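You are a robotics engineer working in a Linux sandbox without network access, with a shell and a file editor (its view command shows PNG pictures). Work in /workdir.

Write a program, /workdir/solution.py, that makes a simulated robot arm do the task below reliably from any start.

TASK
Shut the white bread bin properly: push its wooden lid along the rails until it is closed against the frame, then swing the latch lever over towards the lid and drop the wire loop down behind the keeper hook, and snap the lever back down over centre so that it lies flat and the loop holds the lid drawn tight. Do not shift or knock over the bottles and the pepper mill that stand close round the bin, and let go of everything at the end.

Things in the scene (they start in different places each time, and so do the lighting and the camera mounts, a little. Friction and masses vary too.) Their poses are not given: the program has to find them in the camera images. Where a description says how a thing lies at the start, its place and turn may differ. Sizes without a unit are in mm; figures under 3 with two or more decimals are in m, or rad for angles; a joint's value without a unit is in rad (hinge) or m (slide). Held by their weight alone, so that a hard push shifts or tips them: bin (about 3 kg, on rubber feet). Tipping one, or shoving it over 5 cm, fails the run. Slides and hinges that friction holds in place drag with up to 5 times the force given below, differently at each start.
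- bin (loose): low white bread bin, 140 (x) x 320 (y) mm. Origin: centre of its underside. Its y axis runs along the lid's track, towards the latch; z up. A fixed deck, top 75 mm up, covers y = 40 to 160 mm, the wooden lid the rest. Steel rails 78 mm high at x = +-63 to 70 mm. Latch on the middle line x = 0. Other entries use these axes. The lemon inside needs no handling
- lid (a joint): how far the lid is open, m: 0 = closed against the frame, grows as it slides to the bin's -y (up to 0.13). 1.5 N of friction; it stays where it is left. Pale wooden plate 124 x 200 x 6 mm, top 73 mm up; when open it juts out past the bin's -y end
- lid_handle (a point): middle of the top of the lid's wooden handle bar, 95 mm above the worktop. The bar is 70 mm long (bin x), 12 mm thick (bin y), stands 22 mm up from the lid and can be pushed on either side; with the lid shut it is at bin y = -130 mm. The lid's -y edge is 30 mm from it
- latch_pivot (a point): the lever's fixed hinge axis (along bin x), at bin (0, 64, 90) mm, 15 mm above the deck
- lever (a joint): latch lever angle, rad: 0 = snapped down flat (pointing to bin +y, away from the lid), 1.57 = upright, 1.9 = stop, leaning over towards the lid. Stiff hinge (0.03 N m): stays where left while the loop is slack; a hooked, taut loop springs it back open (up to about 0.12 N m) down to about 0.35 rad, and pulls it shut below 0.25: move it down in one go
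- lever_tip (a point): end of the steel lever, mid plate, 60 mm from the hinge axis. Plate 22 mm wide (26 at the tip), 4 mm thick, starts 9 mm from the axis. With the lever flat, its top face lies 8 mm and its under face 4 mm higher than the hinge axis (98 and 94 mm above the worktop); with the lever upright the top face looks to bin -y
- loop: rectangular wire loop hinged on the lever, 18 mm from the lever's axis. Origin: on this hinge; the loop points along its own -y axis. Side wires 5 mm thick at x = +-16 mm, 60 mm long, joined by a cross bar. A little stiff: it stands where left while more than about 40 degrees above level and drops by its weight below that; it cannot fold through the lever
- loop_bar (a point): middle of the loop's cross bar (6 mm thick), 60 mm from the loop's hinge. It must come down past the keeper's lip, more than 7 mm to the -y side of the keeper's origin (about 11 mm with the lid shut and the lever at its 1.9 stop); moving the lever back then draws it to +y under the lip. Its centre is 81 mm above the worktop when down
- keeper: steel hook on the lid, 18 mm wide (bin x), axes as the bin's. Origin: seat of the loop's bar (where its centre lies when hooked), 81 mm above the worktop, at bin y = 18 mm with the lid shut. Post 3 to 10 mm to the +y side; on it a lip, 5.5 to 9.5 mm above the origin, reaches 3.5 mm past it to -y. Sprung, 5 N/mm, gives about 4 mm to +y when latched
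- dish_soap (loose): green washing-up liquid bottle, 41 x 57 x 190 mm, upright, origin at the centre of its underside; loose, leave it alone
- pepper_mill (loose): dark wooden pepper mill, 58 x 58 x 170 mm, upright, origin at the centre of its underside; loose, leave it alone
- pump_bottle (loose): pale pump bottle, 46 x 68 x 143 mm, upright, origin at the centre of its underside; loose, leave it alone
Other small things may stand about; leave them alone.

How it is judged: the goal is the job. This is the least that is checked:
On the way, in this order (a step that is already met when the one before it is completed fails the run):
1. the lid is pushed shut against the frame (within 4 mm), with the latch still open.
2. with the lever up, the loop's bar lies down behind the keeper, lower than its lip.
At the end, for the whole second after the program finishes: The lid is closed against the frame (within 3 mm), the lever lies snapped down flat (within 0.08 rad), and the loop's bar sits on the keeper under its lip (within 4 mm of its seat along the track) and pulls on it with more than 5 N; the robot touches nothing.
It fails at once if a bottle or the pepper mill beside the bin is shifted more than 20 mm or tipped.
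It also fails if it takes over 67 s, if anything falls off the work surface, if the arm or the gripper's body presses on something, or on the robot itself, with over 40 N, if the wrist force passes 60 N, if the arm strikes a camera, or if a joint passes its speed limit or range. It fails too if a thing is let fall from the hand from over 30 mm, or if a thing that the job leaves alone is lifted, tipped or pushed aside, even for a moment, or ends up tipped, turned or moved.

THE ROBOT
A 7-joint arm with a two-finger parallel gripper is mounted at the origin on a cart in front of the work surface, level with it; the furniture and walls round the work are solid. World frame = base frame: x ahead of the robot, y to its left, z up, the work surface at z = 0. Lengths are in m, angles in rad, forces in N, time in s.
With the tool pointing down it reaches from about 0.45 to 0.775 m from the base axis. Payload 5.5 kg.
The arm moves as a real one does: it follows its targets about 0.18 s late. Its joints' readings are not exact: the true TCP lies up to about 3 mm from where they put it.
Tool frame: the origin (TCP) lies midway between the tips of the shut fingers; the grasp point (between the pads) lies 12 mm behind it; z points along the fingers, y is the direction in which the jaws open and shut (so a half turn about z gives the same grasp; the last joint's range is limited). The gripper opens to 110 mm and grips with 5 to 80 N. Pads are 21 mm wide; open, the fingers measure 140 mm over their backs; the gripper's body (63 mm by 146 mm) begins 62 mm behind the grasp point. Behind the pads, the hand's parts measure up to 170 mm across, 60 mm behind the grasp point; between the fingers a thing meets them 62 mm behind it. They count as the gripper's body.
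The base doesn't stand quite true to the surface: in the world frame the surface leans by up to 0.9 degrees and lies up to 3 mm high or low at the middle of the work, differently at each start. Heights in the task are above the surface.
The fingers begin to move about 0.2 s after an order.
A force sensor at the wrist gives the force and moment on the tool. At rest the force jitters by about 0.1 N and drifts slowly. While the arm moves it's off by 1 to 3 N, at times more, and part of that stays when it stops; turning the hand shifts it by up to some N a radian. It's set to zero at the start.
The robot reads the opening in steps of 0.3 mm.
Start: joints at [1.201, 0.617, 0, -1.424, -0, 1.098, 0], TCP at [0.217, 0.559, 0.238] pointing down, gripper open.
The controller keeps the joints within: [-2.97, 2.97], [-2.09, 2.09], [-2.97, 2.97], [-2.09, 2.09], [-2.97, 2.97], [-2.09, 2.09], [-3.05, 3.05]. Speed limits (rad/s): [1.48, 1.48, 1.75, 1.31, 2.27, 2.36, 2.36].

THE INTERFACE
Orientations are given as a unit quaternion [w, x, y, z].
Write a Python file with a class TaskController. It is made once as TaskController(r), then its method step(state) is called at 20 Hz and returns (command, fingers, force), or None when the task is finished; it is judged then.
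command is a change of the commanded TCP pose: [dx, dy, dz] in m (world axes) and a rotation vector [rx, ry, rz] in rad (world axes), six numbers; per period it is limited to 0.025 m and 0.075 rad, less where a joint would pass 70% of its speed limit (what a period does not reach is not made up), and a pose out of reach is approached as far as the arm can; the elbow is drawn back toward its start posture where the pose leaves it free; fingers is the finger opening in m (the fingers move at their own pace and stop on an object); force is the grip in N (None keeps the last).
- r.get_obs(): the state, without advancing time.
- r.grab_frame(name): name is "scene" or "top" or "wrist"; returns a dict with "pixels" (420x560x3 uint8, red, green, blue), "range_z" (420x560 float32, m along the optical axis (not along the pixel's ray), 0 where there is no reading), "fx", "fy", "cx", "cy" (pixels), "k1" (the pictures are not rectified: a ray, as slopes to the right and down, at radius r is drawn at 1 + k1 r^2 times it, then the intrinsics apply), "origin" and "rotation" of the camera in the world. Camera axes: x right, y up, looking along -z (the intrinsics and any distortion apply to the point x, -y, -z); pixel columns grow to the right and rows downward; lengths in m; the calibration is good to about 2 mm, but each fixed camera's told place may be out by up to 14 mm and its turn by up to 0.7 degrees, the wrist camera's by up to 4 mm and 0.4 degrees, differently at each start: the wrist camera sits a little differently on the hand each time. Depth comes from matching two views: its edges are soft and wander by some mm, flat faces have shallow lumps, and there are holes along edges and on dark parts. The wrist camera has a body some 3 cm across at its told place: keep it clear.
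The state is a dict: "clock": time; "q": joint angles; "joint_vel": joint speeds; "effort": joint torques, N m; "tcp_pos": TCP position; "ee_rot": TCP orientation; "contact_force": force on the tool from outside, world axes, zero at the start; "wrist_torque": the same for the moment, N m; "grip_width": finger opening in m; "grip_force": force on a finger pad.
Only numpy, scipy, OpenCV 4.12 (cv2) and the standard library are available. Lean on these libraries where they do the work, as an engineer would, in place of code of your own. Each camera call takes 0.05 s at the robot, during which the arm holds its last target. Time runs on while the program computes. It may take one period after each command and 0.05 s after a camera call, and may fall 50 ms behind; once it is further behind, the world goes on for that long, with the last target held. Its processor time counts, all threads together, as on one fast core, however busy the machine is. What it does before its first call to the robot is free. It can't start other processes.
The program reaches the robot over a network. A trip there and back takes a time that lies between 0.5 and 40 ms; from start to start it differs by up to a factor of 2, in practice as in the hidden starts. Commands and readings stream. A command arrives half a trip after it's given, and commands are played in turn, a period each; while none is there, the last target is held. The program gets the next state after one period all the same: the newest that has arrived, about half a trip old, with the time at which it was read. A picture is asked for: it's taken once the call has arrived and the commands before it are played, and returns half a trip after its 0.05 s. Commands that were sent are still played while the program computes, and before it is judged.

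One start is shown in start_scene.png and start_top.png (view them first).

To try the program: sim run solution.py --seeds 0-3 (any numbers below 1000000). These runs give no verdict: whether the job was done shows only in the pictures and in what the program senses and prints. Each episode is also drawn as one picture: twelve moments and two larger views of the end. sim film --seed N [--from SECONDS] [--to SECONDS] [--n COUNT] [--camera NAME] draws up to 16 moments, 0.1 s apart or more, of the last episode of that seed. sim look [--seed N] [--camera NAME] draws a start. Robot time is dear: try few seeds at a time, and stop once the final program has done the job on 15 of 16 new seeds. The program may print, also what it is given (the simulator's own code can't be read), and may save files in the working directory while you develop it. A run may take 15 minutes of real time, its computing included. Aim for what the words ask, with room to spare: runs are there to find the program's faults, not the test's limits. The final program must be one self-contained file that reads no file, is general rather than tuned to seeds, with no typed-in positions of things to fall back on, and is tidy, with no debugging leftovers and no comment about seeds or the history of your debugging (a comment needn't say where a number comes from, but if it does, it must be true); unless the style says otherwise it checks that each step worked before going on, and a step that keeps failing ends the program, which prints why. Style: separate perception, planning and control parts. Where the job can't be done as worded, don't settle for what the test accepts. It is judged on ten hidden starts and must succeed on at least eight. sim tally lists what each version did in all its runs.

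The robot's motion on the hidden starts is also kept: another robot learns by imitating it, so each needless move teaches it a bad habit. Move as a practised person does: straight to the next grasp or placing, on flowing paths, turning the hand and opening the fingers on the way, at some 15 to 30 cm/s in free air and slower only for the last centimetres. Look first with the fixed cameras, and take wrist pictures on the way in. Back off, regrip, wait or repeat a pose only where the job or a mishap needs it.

View /workdir/start_scene.png

View /workdir/start_top.png

```bash
cd /workdir; ls -la; sim --help; sim run --help; sim look --help; sim film --help; nproc; python3 -V; python3 -c "import matplotlib; print(matplotlib.__version__)"
```

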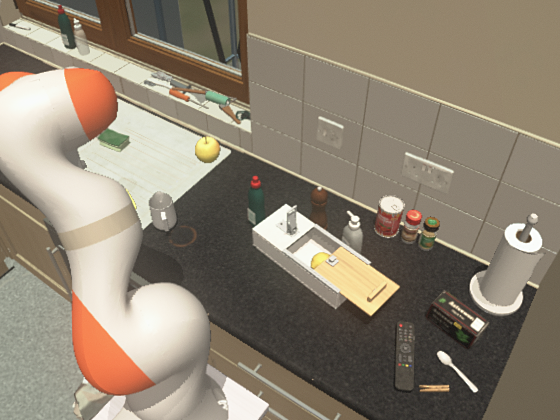

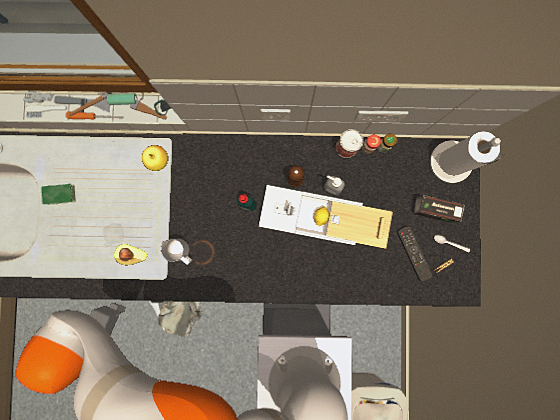

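```text
total 776
drwxr-xr-x  3 agent agent   4096 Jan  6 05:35 .
drwxr-xr-x 23 root  root    4096 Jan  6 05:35 ..
drwxr-xr-x  2 agent agent   4096 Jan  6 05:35 pics
-rw-r--r--  1 agent agent 371118 Jan  1  1970 start_scene.png
-rw-r--r--  1 agent agent 408550 Jan  1  1970 start_top.png
usage: sim [-h] {run,look,film,tally} ...

positional arguments:
  {run,look,film,tally}

options:
  -h, --help            show this help message and exit
usage: sim run [-h] [--seeds SEEDS] [--film] program

positional arguments:
  program

options:
  -h, --help     show this help message and exit
  --seeds SEEDS
  --film
usage: sim look [-h] [--seed SEED] [--camera CAMERA]

options:
  -h, --help       show this help message and exit
  --seed SEED
  --camera CAMERA
usage: sim film [-h] [--seed SEED] [--from START] [--to STOP] [--n N]
                [--camera CAMERA]

options:
  -h, --help       show this help message and exit
  --seed SEED
  --from START
  --to STOP
  --n N
  --camera CAMERA
4
Python 3.13.15
Traceback (most recent call last):
  File "<string>", line 1, in <module>
    import matplotlib; print(matplotlib.__version__)
    ^^^^^^^^^^^^^^^^^
ModuleNotFoundError: No module named 'matplotlib'
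```

```bash
cd /workdir; mkdir -p data; cat > cap.py <<'E'
import numpy as np, pickle, time, os
class TaskController:
    def __init__(s, r):
        s.r=r
        d={n:r.grab_frame(n) for n in ("scene","top","wrist")}
        d['obs']=r.get_obs()
        import glob
        k=len(glob.glob('data/cap*.pkl'))
        pickle.dump(d,open('data/cap%d_%d.pkl'%(k,time.time_ns()%100000),'wb'))
        print(k,d['obs'])
        for n in ("scene","top","wrist"):
            print(n,{k:v for k,v in d[n].items() if k not in('pixels','range_z')})
    def step(s,st):
        return None
E
time sim run cap.py --seeds 0; ls data pics; sim tally
```

```text
seed 0: ran (1.47 s)
  peaks (forces smoothed over 0.04 s; joint_speed as a share of its limit): {'wrist_N': 0.03, 'joint_speed': 0.0}
  printed:
    0 {'clock': 0.1667, 'q': array([ 1.20099914e+00,  6.17301680e-01,  2.93454351e-07, -1.42439957e+00,
            3.69049566e-06,  1.09829971e+00,  3.02187715e-06]), 'joint_vel': array([ 0.0005568 , -0.00011775,  0.0003629 , -0.00038399,  0.0006227 ,
           -0.00037579, -0.00068264]), 'effort': array([-2.09546363e-01, -6.05702029e+01, -5.13345895e-01,  2.45941739e+01,
           -6.33118769e-01,  1.73675818e-02,  4.19215531e-03]), 'tcp_pos': array([0.21686418, 0.55946504, 0.23750939]), 'ee_rot': array([ 6.55639689e-04, -5.65052695e-01,  8.25054433e-01,  4.51125044e-04]), 'contact_force': array([ 0.04885631, -0.00315373, -0.00334019]), 'wrist_torque': array([-0.00578714, -0.0038391 , -0.00034277]), 'grip_force': 0.0, 'grip_width': 0.110514}
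    scene {'fx': 532.7352308412575, 'fy': 532.7352308412575, 'cx': 280.0467559675323, 'cy': 209.64377393178114, 'k1': -0.12034284500718426, 'origin': array([-0.27576356, -0.51080723,  1.20477832]), 'rotation': array([ 0.81519449,  0.33161014, -0.15922148, -0.44737141])}
    top {'fx': 417.6071374378441, 'fy': 417.6071374378441, 'cx': 281.0027627959213, 'cy': 210.4333300124728, 'k1': -0.012769259888778344, 'origin': array([0.52025706, 0.10165155, 1.43915795]), 'rotation': array([-0.70578176, -0.01930408,  0.01404064,  0.70802706])}
    wrist {'fx': 375.72383858729944, 'fy': 375.72383858729944, 'cx': 273.52644462064376, 'cy': 209.74944667607423, 'k1': -0.005690031323248045, 'origin': array([0.22356761, 0.63068742, 0.37527579]), 'rotation': array([ 0.97382581, -0.13438914,  0.02471935, -0.18163649])}
1 run
data:
cap0_32826.pkl

pics:
version 1, cap.py: 1 runs, on seeds 0; peak wrist force 0 N, highest fall 0 mm, largest shift of a thing to be left alone 3 mm
The program as it stands hasn't run.

real	0m5.697s
user	0m0.025s
sys	0m0.000s
```

```bash
cd /workdir; sed -i '/print/d;/for n in ("scene","top","wrist"):$/d' cap.py; cat cap.py; for s in 1 2 3 4 5 6 7 8 9 10 11; do sim run cap.py --seeds $s | head -1; done; ls data pics
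cat > mont.py <<'E'
import pickle,glob,cv2,numpy as np
fs=sorted(glob.glob('data/cap*.pkl'),key=lambda f:int(f[8:].split('_')[0]))
for n,(x0,x1,y0,y1) in (('top',(180,480,120,320)),('scene',(180,480,150,350))):
    ims=[cv2.resize(pickle.load(open(f,'rb'))[n]['pixels'][y0:y1,x0:x1,::-1],None,fx=2,fy=2,interpolation=cv2.INTER_CUBIC) for f in fs]
    cv2.imwrite('m_%s.png'%n,np.vstack([np.hstack(ims[i:i+3]) for i in range(0,12,3)]))
E
python3 mont.py
```

```text
import numpy as np, pickle, time, os
class TaskController:
    def __init__(s, r):
        s.r=r
        d={n:r.grab_frame(n) for n in ("scene","top","wrist")}
        d['obs']=r.get_obs()
        import glob
        k=len(glob.glob('data/cap*.pkl'))
        pickle.dump(d,open('data/cap%d_%d.pkl'%(k,time.time_ns()%100000),'wb'))
    def step(s,st):
        return None
seed 1: ran (1.47 s)
seed 2: ran (1.47 s)
seed 3: ran (1.47 s)
seed 4: ran (1.46 s)
seed 5: ran (1.46 s)
seed 6: ran (1.47 s)
seed 7: ran (1.46 s)
seed 8: ran (1.47 s)
seed 9: ran (1.47 s)
seed 10: ran (1.47 s)
seed 11: ran (1.47 s)
data:
cap0_32826.pkl
cap10_18612.pkl
cap11_26589.pkl
cap1_32265.pkl
cap2_72295.pkl
cap3_8648.pkl
cap4_28328.pkl
cap5_56055.pkl
cap6_27414.pkl
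cap7_70496.pkl
cap8_20809.pkl
cap9_68769.pkl

pics:
```

View /workdir/m_top.png

View /workdir/m_scene.png

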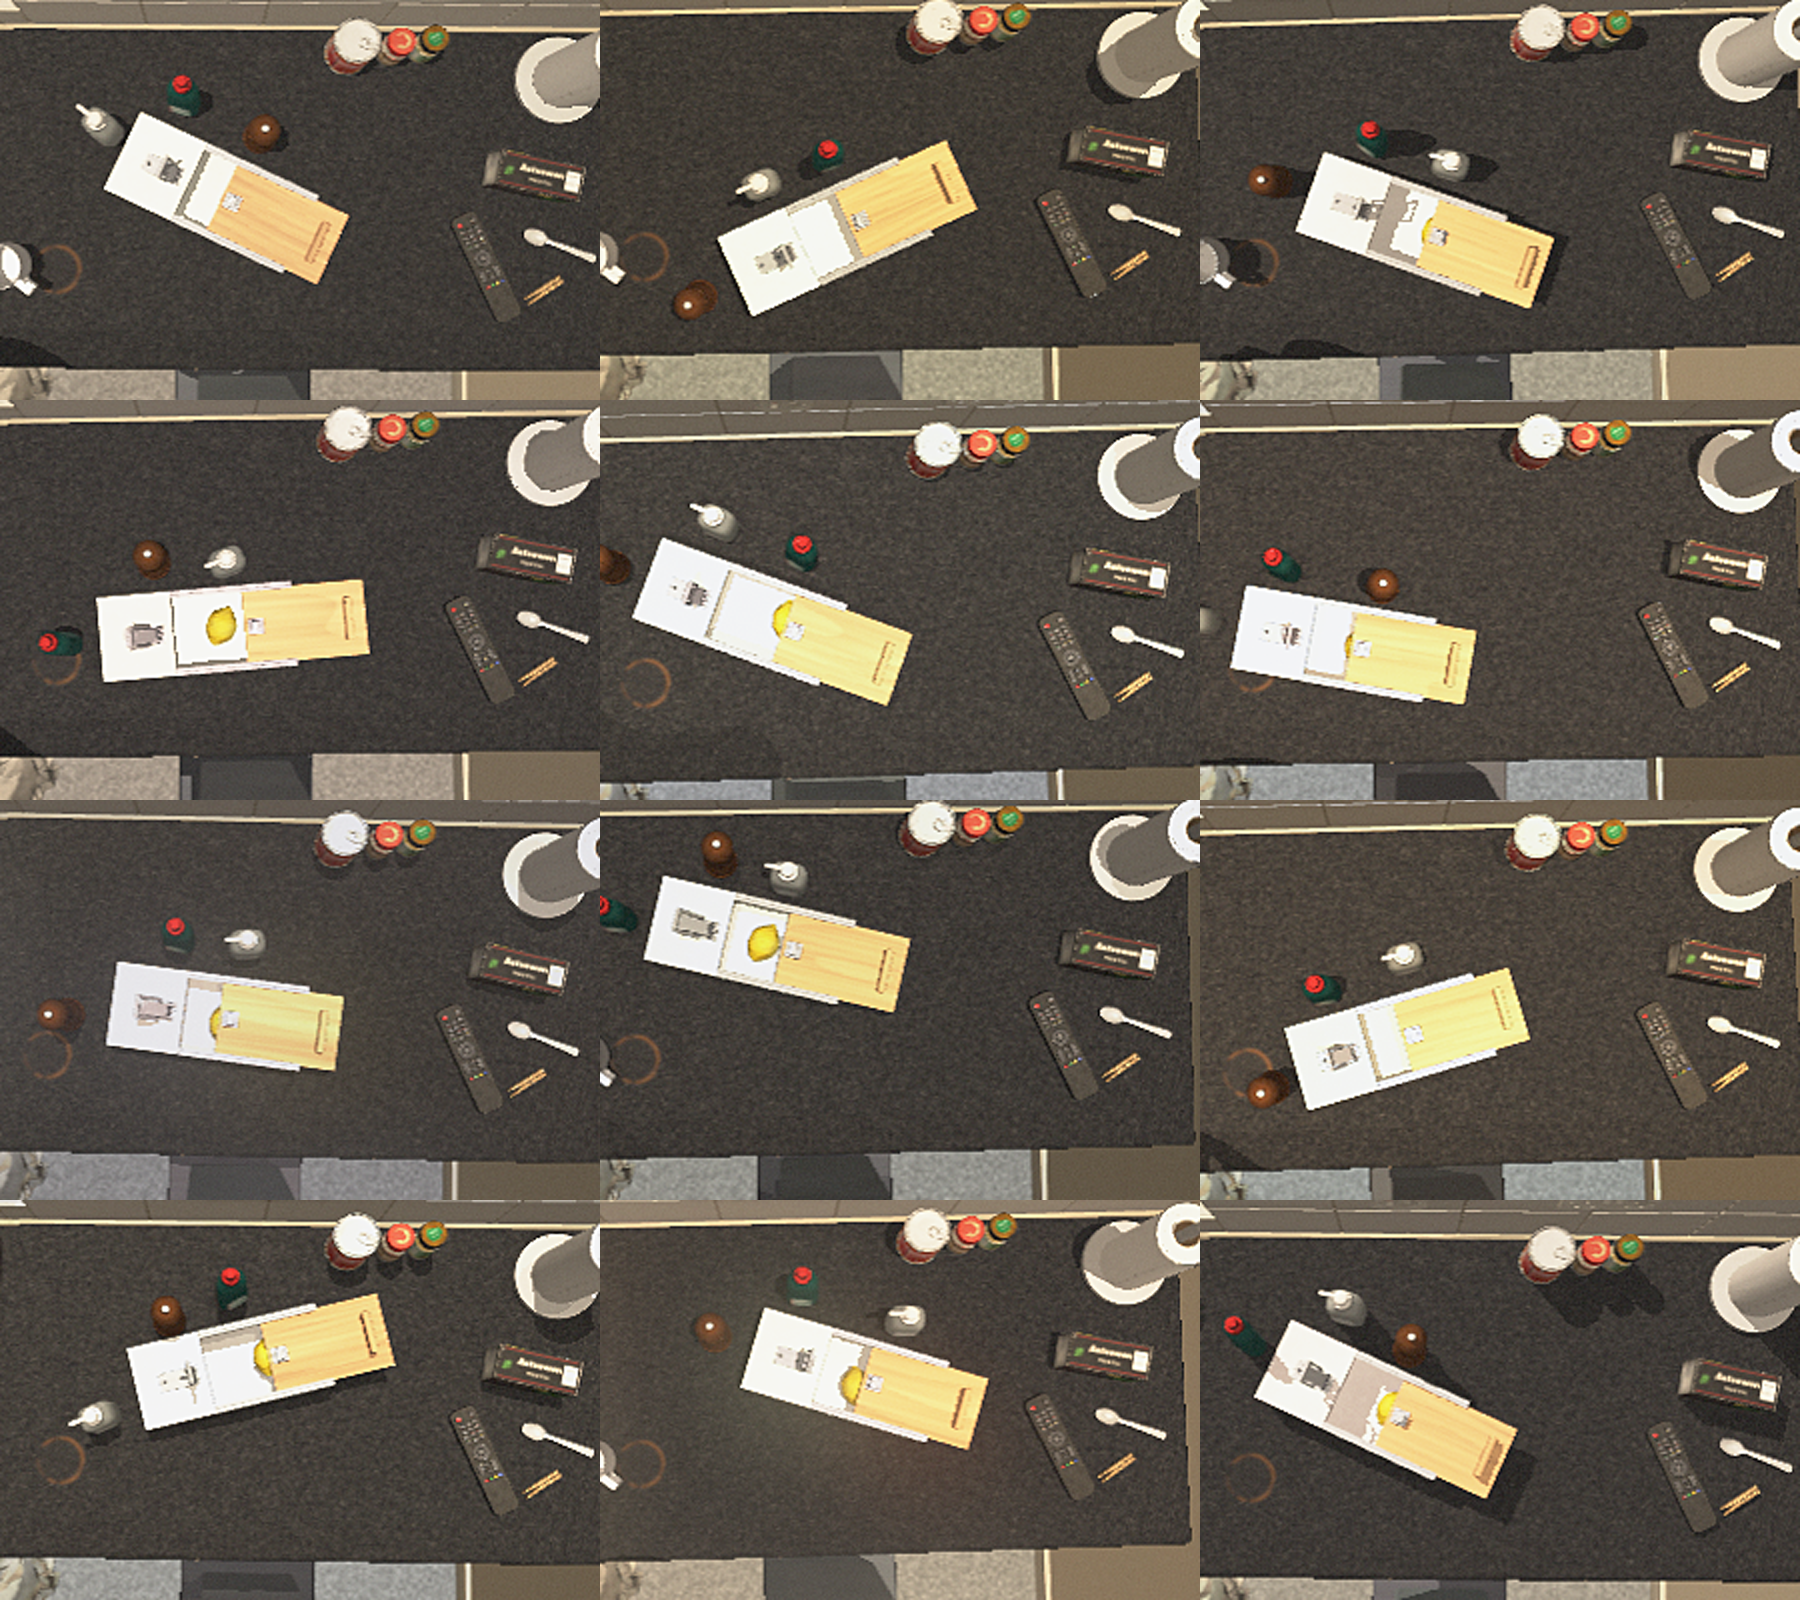

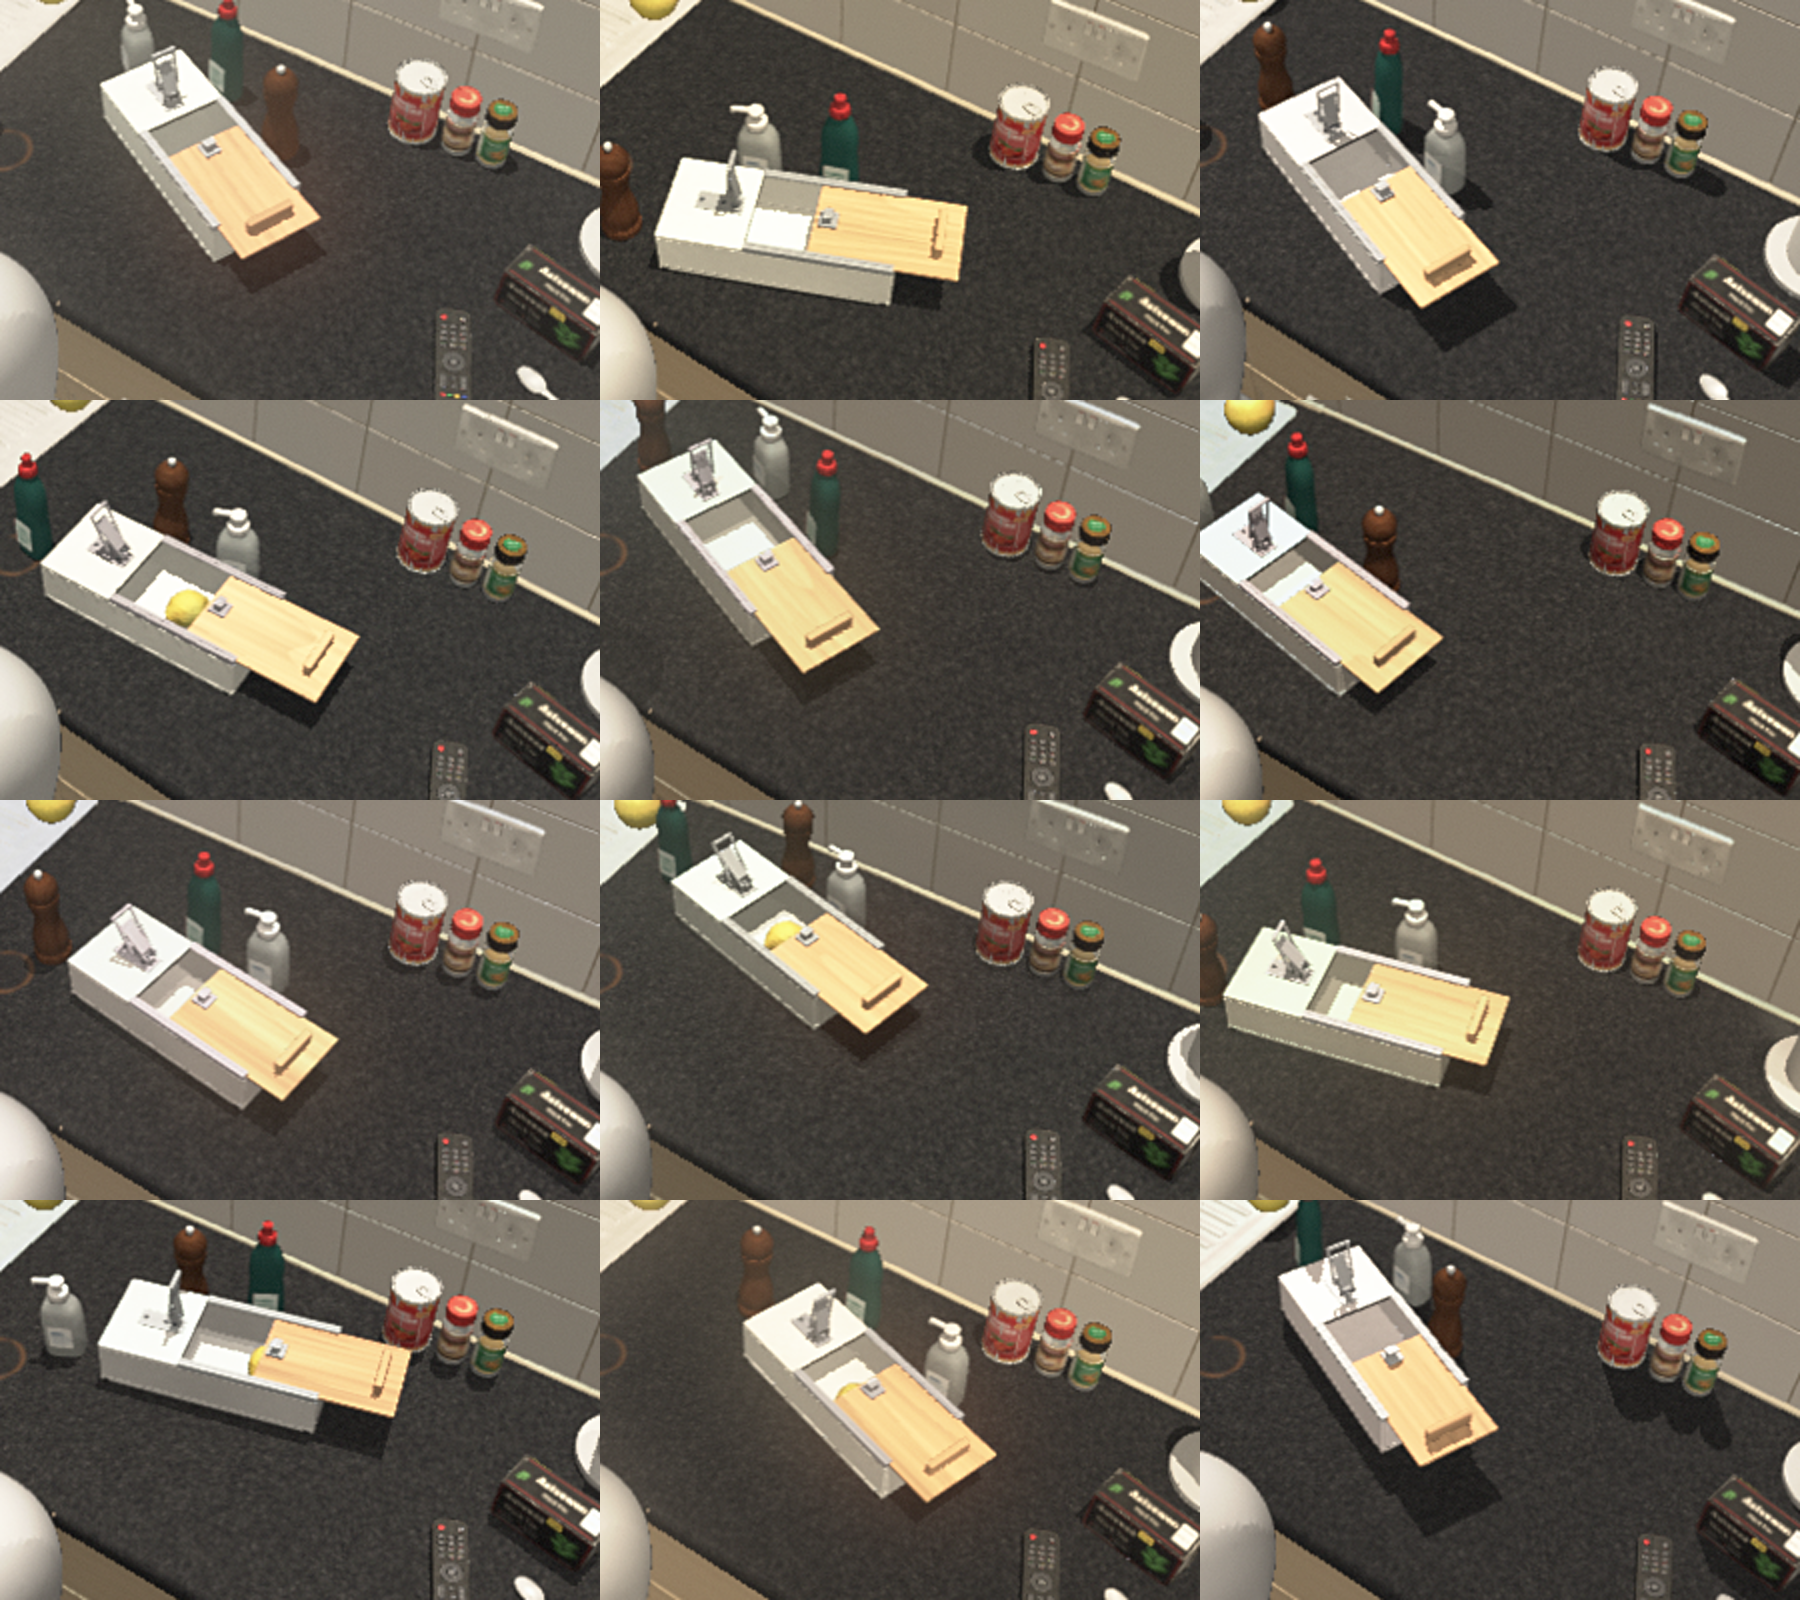

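```bash
cd /workdir; cat > common.py <<'E'
import pickle,glob,cv2,numpy as np
from scipy.spatial.transform import Rotation as R
def caps():
    return [pickle.load(open(f,'rb')) for f in sorted(glob.glob('data/cap*.pkl'),key=lambda f:int(f[8:].split('_')[0]))]
def rot(q): return R.from_quat(np.roll(q,-1)).as_matrix()
def cloud(f):
    v,u=np.mgrid[:420,:560]
    x=(u-f['cx'])/f['fx'];y=(v-f['cy'])/f['fy']
    a,b=x.copy(),y.copy()
    for _ in range(6):
        s=1+f['k1']*(a*a+b*b);a,b=x/s,y/s
    z=f['range_z']
    return np.stack([a*z,-b*z,-z],-1)@rot(f['rotation']).T+f['origin']
E
cat > v.py <<'E'
from common import *
C=caps()
d=C[0]
o=d['obs'];Rt=rot(o['ee_rot'])
for d in C[:5]:
    o=d['obs'];Rt=rot(o['ee_rot'])
    print(Rt.T@(d['wrist']['origin']-o['tcp_pos']), d['top']['origin'],d['scene']['origin'])
print(Rt.round(3));print((Rt.T@rot(d['wrist']['rotation'])).round(3))
d=C[0]
ims=[]
for n in('top','scene','wrist'):
    P=cloud(d[n]);h=np.clip((P[...,2]+.02)/.22*255,0,255).astype(np.uint8);c=cv2.applyColorMap(h,cv2.COLORMAP_TURBO);c[d[n]['range_z']==0]=0
    ims.append(np.vstack([d[n]['pixels'][...,::-1],c]))
cv2.imwrite('v.png',np.hstack(ims))
E
python3 v.py; sim look --seed 3 --camera foo; sim look --seed 3
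```

View /workdir/v.png

```text
[-0.06904971  0.01949215 -0.1376566 ] [0.52025706 0.10165155 1.43915795] [-0.27576356 -0.51080723  1.20477832]
[-0.06904926  0.0194935  -0.13765142] [0.52747187 0.1071669  1.42601795] [-0.24145185 -0.47901619  1.21240245]
[-0.06905175  0.01948832 -0.13765288] [0.49918982 0.07942029 1.46248125] [-0.2864872  -0.50710341  1.19850279]
[-0.06904996  0.01949243 -0.13765376] [0.49570419 0.08843404 1.45326595] [-0.28907352 -0.4862984   1.19488707]
[-0.06904976  0.01949173 -0.13765525] [0.52610423 0.10679839 1.42202671] [-0.25461117 -0.46944255  1.24249619]
[[-0.361 -0.932  0.001]
 [-0.932  0.361  0.001]
 [-0.002 -0.    -1.   ]]
[[-0.001 -0.962 -0.272]
 [-1.     0.001  0.001]
 [-0.001  0.272 -0.962]]
picture: /workdir/pics/look_2.png
refused: cameras: scene, top, wrist
```

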